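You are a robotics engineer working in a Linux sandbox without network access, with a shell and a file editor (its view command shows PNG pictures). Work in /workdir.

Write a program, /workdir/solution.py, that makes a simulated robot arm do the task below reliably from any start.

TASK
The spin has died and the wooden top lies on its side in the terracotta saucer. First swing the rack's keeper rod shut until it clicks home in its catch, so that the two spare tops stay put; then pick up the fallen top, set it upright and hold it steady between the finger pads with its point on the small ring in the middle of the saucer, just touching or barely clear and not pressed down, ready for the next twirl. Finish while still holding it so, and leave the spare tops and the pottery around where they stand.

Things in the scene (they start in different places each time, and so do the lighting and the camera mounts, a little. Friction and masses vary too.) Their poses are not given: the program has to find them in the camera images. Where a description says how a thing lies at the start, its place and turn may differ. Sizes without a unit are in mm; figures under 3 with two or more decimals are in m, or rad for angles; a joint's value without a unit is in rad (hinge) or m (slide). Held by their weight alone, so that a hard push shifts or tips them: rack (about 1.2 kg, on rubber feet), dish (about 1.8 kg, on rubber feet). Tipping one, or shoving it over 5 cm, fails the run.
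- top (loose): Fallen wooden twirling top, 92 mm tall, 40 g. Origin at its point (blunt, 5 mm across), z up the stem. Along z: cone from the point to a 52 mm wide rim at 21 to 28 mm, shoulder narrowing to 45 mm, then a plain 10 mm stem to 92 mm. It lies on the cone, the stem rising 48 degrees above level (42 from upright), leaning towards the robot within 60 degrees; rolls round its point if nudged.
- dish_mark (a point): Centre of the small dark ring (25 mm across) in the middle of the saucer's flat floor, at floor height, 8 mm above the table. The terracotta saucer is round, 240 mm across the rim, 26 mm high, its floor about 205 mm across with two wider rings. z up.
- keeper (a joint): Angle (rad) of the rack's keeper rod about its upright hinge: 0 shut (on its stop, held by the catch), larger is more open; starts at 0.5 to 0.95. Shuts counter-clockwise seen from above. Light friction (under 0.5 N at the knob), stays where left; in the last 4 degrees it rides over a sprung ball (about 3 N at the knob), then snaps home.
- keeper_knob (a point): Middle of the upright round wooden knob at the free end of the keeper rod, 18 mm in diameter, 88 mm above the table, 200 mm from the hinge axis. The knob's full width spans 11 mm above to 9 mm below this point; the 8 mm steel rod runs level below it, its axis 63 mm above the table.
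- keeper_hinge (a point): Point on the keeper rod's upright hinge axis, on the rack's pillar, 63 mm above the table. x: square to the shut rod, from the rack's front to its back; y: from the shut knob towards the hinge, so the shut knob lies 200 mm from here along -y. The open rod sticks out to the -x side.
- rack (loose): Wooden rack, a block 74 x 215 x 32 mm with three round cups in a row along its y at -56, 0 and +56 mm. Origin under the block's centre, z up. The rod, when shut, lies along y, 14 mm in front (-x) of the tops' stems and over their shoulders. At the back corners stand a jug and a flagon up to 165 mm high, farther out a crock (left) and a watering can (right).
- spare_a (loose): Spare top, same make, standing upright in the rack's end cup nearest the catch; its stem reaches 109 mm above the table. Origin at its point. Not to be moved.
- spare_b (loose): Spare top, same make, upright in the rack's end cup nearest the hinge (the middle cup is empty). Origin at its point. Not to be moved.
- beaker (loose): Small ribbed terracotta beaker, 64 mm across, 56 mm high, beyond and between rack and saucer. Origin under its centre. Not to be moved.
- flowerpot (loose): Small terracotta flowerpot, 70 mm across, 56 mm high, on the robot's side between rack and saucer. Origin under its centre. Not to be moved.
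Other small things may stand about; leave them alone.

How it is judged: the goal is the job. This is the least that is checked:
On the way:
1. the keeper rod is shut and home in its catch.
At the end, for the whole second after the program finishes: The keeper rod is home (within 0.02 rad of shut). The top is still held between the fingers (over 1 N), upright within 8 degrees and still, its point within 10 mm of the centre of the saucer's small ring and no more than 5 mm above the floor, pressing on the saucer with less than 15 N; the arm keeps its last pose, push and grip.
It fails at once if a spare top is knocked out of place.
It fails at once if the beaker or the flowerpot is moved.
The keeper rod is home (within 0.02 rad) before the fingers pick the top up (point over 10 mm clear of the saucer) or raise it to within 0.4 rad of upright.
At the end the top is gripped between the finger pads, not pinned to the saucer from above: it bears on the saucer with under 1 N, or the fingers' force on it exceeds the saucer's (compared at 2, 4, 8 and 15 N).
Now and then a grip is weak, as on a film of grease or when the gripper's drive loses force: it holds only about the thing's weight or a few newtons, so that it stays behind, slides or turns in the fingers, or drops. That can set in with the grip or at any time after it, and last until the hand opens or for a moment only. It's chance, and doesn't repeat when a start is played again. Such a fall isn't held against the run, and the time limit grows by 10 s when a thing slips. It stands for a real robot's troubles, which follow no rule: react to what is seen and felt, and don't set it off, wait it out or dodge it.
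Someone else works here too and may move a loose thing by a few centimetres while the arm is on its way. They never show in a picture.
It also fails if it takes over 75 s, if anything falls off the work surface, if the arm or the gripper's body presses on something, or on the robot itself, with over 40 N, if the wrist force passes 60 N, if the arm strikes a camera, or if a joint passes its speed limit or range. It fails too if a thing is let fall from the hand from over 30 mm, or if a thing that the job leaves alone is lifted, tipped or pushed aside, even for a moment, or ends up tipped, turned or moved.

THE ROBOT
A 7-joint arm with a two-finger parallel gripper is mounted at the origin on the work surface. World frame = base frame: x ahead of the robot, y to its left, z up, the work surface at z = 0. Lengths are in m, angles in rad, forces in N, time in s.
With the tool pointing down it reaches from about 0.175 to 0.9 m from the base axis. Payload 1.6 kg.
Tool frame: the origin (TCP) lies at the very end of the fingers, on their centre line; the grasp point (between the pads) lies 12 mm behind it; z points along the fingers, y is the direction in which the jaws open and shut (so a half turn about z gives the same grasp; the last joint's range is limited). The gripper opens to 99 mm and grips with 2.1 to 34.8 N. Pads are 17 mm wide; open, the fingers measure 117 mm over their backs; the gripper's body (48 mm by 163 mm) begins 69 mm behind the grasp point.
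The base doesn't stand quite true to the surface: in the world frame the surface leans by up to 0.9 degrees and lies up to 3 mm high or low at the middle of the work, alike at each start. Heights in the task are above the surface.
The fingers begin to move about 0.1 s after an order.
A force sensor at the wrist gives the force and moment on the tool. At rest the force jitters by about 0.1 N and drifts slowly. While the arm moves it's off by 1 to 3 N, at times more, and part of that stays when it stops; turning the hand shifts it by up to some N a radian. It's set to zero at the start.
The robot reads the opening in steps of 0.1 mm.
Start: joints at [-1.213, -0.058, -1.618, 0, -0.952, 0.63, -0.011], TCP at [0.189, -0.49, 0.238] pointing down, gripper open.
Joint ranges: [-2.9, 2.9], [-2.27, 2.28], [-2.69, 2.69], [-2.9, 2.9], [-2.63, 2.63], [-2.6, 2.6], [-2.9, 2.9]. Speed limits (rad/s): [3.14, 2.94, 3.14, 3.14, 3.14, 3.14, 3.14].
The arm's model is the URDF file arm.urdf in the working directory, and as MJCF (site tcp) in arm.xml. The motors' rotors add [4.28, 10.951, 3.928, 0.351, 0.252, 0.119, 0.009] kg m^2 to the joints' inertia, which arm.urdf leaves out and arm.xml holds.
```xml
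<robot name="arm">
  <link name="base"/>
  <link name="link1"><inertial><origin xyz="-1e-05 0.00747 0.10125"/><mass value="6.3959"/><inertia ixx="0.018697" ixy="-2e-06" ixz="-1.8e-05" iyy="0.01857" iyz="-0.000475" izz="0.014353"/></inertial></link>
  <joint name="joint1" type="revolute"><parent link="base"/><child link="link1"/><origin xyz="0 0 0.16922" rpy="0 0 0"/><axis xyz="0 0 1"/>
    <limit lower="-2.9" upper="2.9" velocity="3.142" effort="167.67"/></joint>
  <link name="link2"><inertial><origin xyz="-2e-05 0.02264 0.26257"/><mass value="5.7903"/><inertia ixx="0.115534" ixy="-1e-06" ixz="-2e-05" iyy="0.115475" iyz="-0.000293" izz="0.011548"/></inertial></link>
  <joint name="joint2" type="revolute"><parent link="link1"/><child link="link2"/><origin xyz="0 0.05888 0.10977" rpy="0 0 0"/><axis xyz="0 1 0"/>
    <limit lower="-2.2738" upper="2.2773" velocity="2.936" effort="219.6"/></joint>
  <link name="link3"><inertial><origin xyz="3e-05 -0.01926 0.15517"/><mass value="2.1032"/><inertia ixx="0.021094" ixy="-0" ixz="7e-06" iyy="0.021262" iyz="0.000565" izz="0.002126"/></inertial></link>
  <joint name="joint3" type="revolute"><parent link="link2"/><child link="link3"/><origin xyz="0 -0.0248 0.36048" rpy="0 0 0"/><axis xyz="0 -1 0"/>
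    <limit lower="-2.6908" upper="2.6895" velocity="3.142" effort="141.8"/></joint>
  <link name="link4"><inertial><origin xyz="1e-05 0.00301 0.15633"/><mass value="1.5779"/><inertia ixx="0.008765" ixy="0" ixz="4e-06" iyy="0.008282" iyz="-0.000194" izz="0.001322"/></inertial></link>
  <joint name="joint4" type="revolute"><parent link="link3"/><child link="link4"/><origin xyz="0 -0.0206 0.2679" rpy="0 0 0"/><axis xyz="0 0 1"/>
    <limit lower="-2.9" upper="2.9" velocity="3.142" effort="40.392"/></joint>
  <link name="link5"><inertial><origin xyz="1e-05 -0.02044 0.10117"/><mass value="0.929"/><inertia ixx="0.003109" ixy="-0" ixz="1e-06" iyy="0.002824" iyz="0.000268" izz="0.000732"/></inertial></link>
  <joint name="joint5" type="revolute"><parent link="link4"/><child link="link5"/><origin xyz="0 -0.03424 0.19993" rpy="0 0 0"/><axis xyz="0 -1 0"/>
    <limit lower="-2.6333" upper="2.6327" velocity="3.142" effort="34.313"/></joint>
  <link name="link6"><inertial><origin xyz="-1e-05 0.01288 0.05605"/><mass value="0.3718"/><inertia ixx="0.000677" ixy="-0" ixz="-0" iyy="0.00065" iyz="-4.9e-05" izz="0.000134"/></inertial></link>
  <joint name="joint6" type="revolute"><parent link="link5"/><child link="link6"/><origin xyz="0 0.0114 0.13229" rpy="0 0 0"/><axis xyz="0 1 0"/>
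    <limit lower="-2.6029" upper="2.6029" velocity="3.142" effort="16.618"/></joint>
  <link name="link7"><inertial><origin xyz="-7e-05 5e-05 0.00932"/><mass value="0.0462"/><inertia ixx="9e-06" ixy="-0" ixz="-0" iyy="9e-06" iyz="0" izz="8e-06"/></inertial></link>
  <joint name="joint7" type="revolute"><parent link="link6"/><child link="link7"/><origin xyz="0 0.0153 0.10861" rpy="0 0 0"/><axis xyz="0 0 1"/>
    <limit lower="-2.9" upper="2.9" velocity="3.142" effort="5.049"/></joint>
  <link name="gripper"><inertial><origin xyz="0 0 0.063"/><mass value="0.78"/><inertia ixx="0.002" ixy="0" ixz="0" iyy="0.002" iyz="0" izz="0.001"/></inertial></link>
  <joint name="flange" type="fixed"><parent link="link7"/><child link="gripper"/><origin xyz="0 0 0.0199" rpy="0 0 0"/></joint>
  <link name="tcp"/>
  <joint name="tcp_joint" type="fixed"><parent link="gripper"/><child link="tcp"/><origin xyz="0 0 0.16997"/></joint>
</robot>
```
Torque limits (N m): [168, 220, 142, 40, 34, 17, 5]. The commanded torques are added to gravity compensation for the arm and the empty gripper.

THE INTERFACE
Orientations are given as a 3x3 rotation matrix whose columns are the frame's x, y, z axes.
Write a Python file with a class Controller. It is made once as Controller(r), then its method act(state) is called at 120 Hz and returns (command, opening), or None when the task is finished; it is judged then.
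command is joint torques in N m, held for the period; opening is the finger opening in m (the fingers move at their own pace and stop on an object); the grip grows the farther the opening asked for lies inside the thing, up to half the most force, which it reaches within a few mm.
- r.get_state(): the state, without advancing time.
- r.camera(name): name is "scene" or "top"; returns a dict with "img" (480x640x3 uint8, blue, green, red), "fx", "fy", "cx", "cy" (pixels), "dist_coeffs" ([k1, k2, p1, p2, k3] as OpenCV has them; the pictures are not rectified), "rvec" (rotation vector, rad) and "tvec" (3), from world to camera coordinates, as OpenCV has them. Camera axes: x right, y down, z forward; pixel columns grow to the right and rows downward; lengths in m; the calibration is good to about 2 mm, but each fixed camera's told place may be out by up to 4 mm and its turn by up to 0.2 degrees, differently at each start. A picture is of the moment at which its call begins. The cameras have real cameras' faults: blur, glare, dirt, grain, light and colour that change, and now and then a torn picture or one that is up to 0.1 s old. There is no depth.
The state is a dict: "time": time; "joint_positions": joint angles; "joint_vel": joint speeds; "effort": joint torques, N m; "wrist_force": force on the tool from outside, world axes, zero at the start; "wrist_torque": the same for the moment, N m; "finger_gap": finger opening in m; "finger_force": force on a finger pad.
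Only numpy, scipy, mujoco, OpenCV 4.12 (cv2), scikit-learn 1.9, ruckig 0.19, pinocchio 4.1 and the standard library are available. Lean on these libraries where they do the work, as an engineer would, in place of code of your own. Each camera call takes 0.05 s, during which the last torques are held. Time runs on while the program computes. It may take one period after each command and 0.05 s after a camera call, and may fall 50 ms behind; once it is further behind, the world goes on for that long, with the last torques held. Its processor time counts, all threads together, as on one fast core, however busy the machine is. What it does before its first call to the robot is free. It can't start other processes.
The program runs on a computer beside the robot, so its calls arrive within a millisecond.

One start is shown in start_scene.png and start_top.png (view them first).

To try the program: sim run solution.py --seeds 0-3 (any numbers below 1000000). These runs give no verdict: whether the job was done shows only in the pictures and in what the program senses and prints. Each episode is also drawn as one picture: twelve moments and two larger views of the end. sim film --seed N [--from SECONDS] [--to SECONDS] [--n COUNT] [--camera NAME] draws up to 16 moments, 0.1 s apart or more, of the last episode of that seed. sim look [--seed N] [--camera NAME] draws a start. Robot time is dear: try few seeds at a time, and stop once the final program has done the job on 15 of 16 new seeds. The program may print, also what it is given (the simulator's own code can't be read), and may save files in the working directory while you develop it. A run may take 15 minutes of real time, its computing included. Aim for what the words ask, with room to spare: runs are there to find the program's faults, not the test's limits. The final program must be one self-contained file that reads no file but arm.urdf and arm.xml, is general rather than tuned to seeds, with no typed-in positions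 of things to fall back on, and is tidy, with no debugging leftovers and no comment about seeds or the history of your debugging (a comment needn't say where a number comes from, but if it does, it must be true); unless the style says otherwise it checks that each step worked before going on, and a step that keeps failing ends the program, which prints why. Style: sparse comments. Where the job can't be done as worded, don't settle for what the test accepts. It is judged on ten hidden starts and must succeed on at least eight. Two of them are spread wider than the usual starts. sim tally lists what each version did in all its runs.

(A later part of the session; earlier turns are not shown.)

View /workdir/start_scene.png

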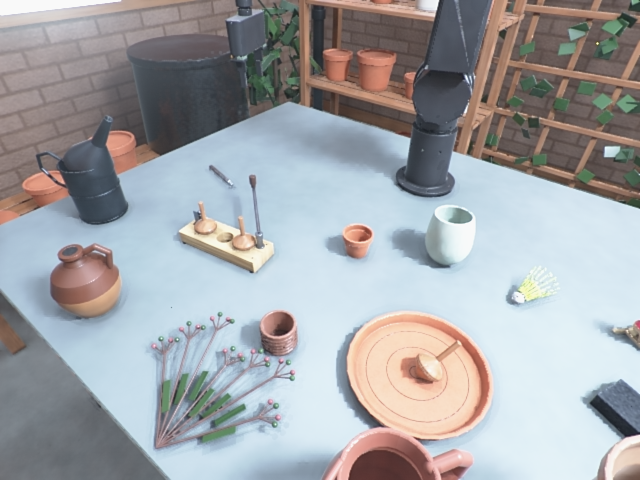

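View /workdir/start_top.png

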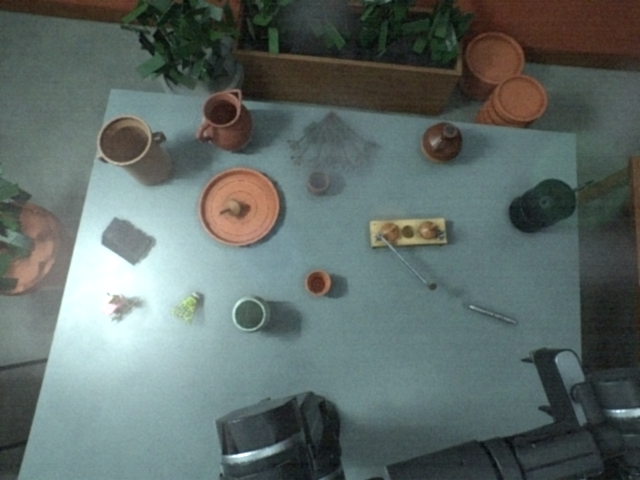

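```bash
cd /workdir; cat > dev/common.py <<'E'
import pickle,cv2,numpy as np
def load(i):
    fr=pickle.load(open(f'/workdir/data/s{i}.pkl','rb'))
    return {nm:[c for n,c in fr if n==nm] for nm in ('scene','top')}
def K(c): return np.array([[c['fx'],0,c['cx']],[0,c['fy'],c['cy']],[0,0,1]])
def proj(c,P): return cv2.projectPoints(np.asarray(P,float).reshape(-1,3),c['rvec'],c['tvec'],K(c),c['dist_coeffs'])[0].reshape(-1,2)
def grid(ims,n):
    while len(ims)%n: ims.append(np.zeros_like(ims[0]))
    return np.vstack([np.hstack(ims[i:i+n]) for i in range(0,len(ims),n)])
E
cat > dev/crop.py <<'E'
from common import *
A=[];B=[];C=[];D=[]
for i in range(20):
    d=load(i); t=d['top'][0]; s=d['scene'][0]
    it=np.mean([c['img'] for c in d['top']],0); isc=np.mean([c['img'] for c in d['scene']],0)
    xs=np.arange(.3,.8,.004); ys=np.arange(-.45,.45,.004); X,Y=np.meshgrid(xs,ys,indexing='ij')
    uv=proj(t,np.c_[X.ravel(),Y.ravel(),np.full(X.size,.02)]).reshape(*X.shape,2).astype('f')
    o=cv2.remap(it.astype('f'),uv,None,1); L=np.log(o+8); L-=np.median(L,(0,1))
    red=((L[...,2]-L[...,0])>.4)&((L[...,2]-L[...,1])>.35)
    sc=cv2.blur(red.astype('f'),(45,45)); k=np.unravel_index(sc.argmax(),sc.shape); p=[X[k],Y[k],.02]
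    yel=((L[...,2]-L[...,0])>.3)&((L[...,2]-L[...,1])<.3); yel&=np.hypot(X-p[0],Y-p[1])>.14
    sc=cv2.blur(yel.astype('f'),(51,17)); k=np.unravel_index(sc.argmax(),sc.shape); q=[X[k]-.03,Y[k],.05]
    for c,im,pp,w,out in ((s,isc,p,80,A),(t,it,p,50,B),(s,isc,q,90,C),(t,it,q,60,D)):
        u=proj(c,pp)[0]; cr=cv2.getRectSubPix(im.astype('f'),(2*w,2*w),tuple(u)); cr*=235/np.percentile(cr,99)
        out.append(cv2.resize(cr,(400,400),interpolation=cv2.INTER_CUBIC).clip(0,255).astype('u1'))
    R=cv2.Rodrigues(s['rvec'])[0]; R2=cv2.Rodrigues(t['rvec'])[0]
    print(i,np.round(p,3),np.round(q,3),(-R.T@s['tvec']).round(3),(-R2.T@t['tvec']).round(3))
for n,l in zip('ABCD',(A,B,C,D)): cv2.imwrite(f'/workdir/pics/c{n}.png',grid(l,5))
E
cd dev; python3 crop.py
```

View /workdir/pics/cA.png

View /workdir/pics/cB.png

View /workdir/pics/cC.png

View /workdir/pics/cD.png

```text
0 [ 0.488 -0.11   0.02 ] [0.566 0.194 0.05 ] [0.981 0.351 0.623] [0.26  0.008 1.216]
1 [0.592 0.294 0.02 ] [ 0.526 -0.206  0.05 ] [0.964 0.371 0.626] [0.262 0.028 1.199]
2 [ 0.508 -0.298  0.02 ] [0.546 0.186 0.05 ] [0.954 0.375 0.62 ] [ 0.258 -0.     1.199]
3 [0.48 0.27 0.02] [ 0.518 -0.206  0.05 ] [0.97  0.374 0.62 ] [ 0.287 -0.003  1.232]
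4 [ 0.592 -0.19   0.02 ] [0.574 0.194 0.05 ] [0.994 0.366 0.613] [ 2.780e-01 -1.000e-03  1.224e+00]
5 [0.54  0.098 0.02 ] [ 0.518 -0.21   0.05 ] [0.992 0.37  0.621] [0.264 0.008 1.231]
6 [ 0.5  -0.27  0.02] [0.57 0.19 0.05] [0.982 0.377 0.628] [0.257 0.012 1.196]
7 [0.608 0.222 0.02 ] [ 0.526 -0.194  0.05 ] [0.957 0.355 0.6  ] [0.247 0.008 1.207]
8 [ 0.54  -0.238  0.02 ] [0.554 0.218 0.05 ] [0.979 0.388 0.618] [0.26  0.023 1.232]
9 [0.516 0.242 0.02 ] [ 0.554 -0.19   0.05 ] [0.953 0.37  0.627] [2.740e-01 1.000e-03 1.216e+00]
10 [ 0.54  -0.202  0.02 ] [0.574 0.182 0.05 ] [0.992 0.362 0.601] [0.257 0.002 1.22 ]
11 [ 0.504 -0.302  0.02 ] [0.546 0.186 0.05 ] [0.963 0.365 0.633] [0.273 0.009 1.233]
12 [0.58 0.23 0.02] [ 0.534 -0.218  0.05 ] [0.993 0.379 0.604] [0.27  0.021 1.205]
13 [0.612 0.222 0.02 ] [ 0.518 -0.178  0.05 ] [0.954 0.381 0.601] [0.285 0.018 1.227]
14 [0.54  0.098 0.02 ] [ 0.55  -0.198  0.05 ] [0.956 0.388 0.637] [0.29  0.021 1.208]
15 [ 0.536 -0.146  0.02 ] [0.562 0.21  0.05 ] [0.963 0.36  0.596] [ 0.289 -0.004  1.225]
16 [0.552 0.15  0.02 ] [ 0.546 -0.242  0.05 ] [0.967 0.382 0.611] [0.249 0.008 1.197]
17 [ 0.512 -0.19   0.02 ] [0.574 0.186 0.05 ] [0.963 0.37  0.602] [0.266 0.036 1.228]
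18 [0.548 0.334 0.02 ] [ 0.566 -0.21   0.05 ] [0.989 0.371 0.629] [0.291 0.014 1.219]
19 [0.592 0.226 0.02 ] [ 0.51  -0.198  0.05 ] [0.991 0.366 0.615] [0.281 0.008 1.223]
```

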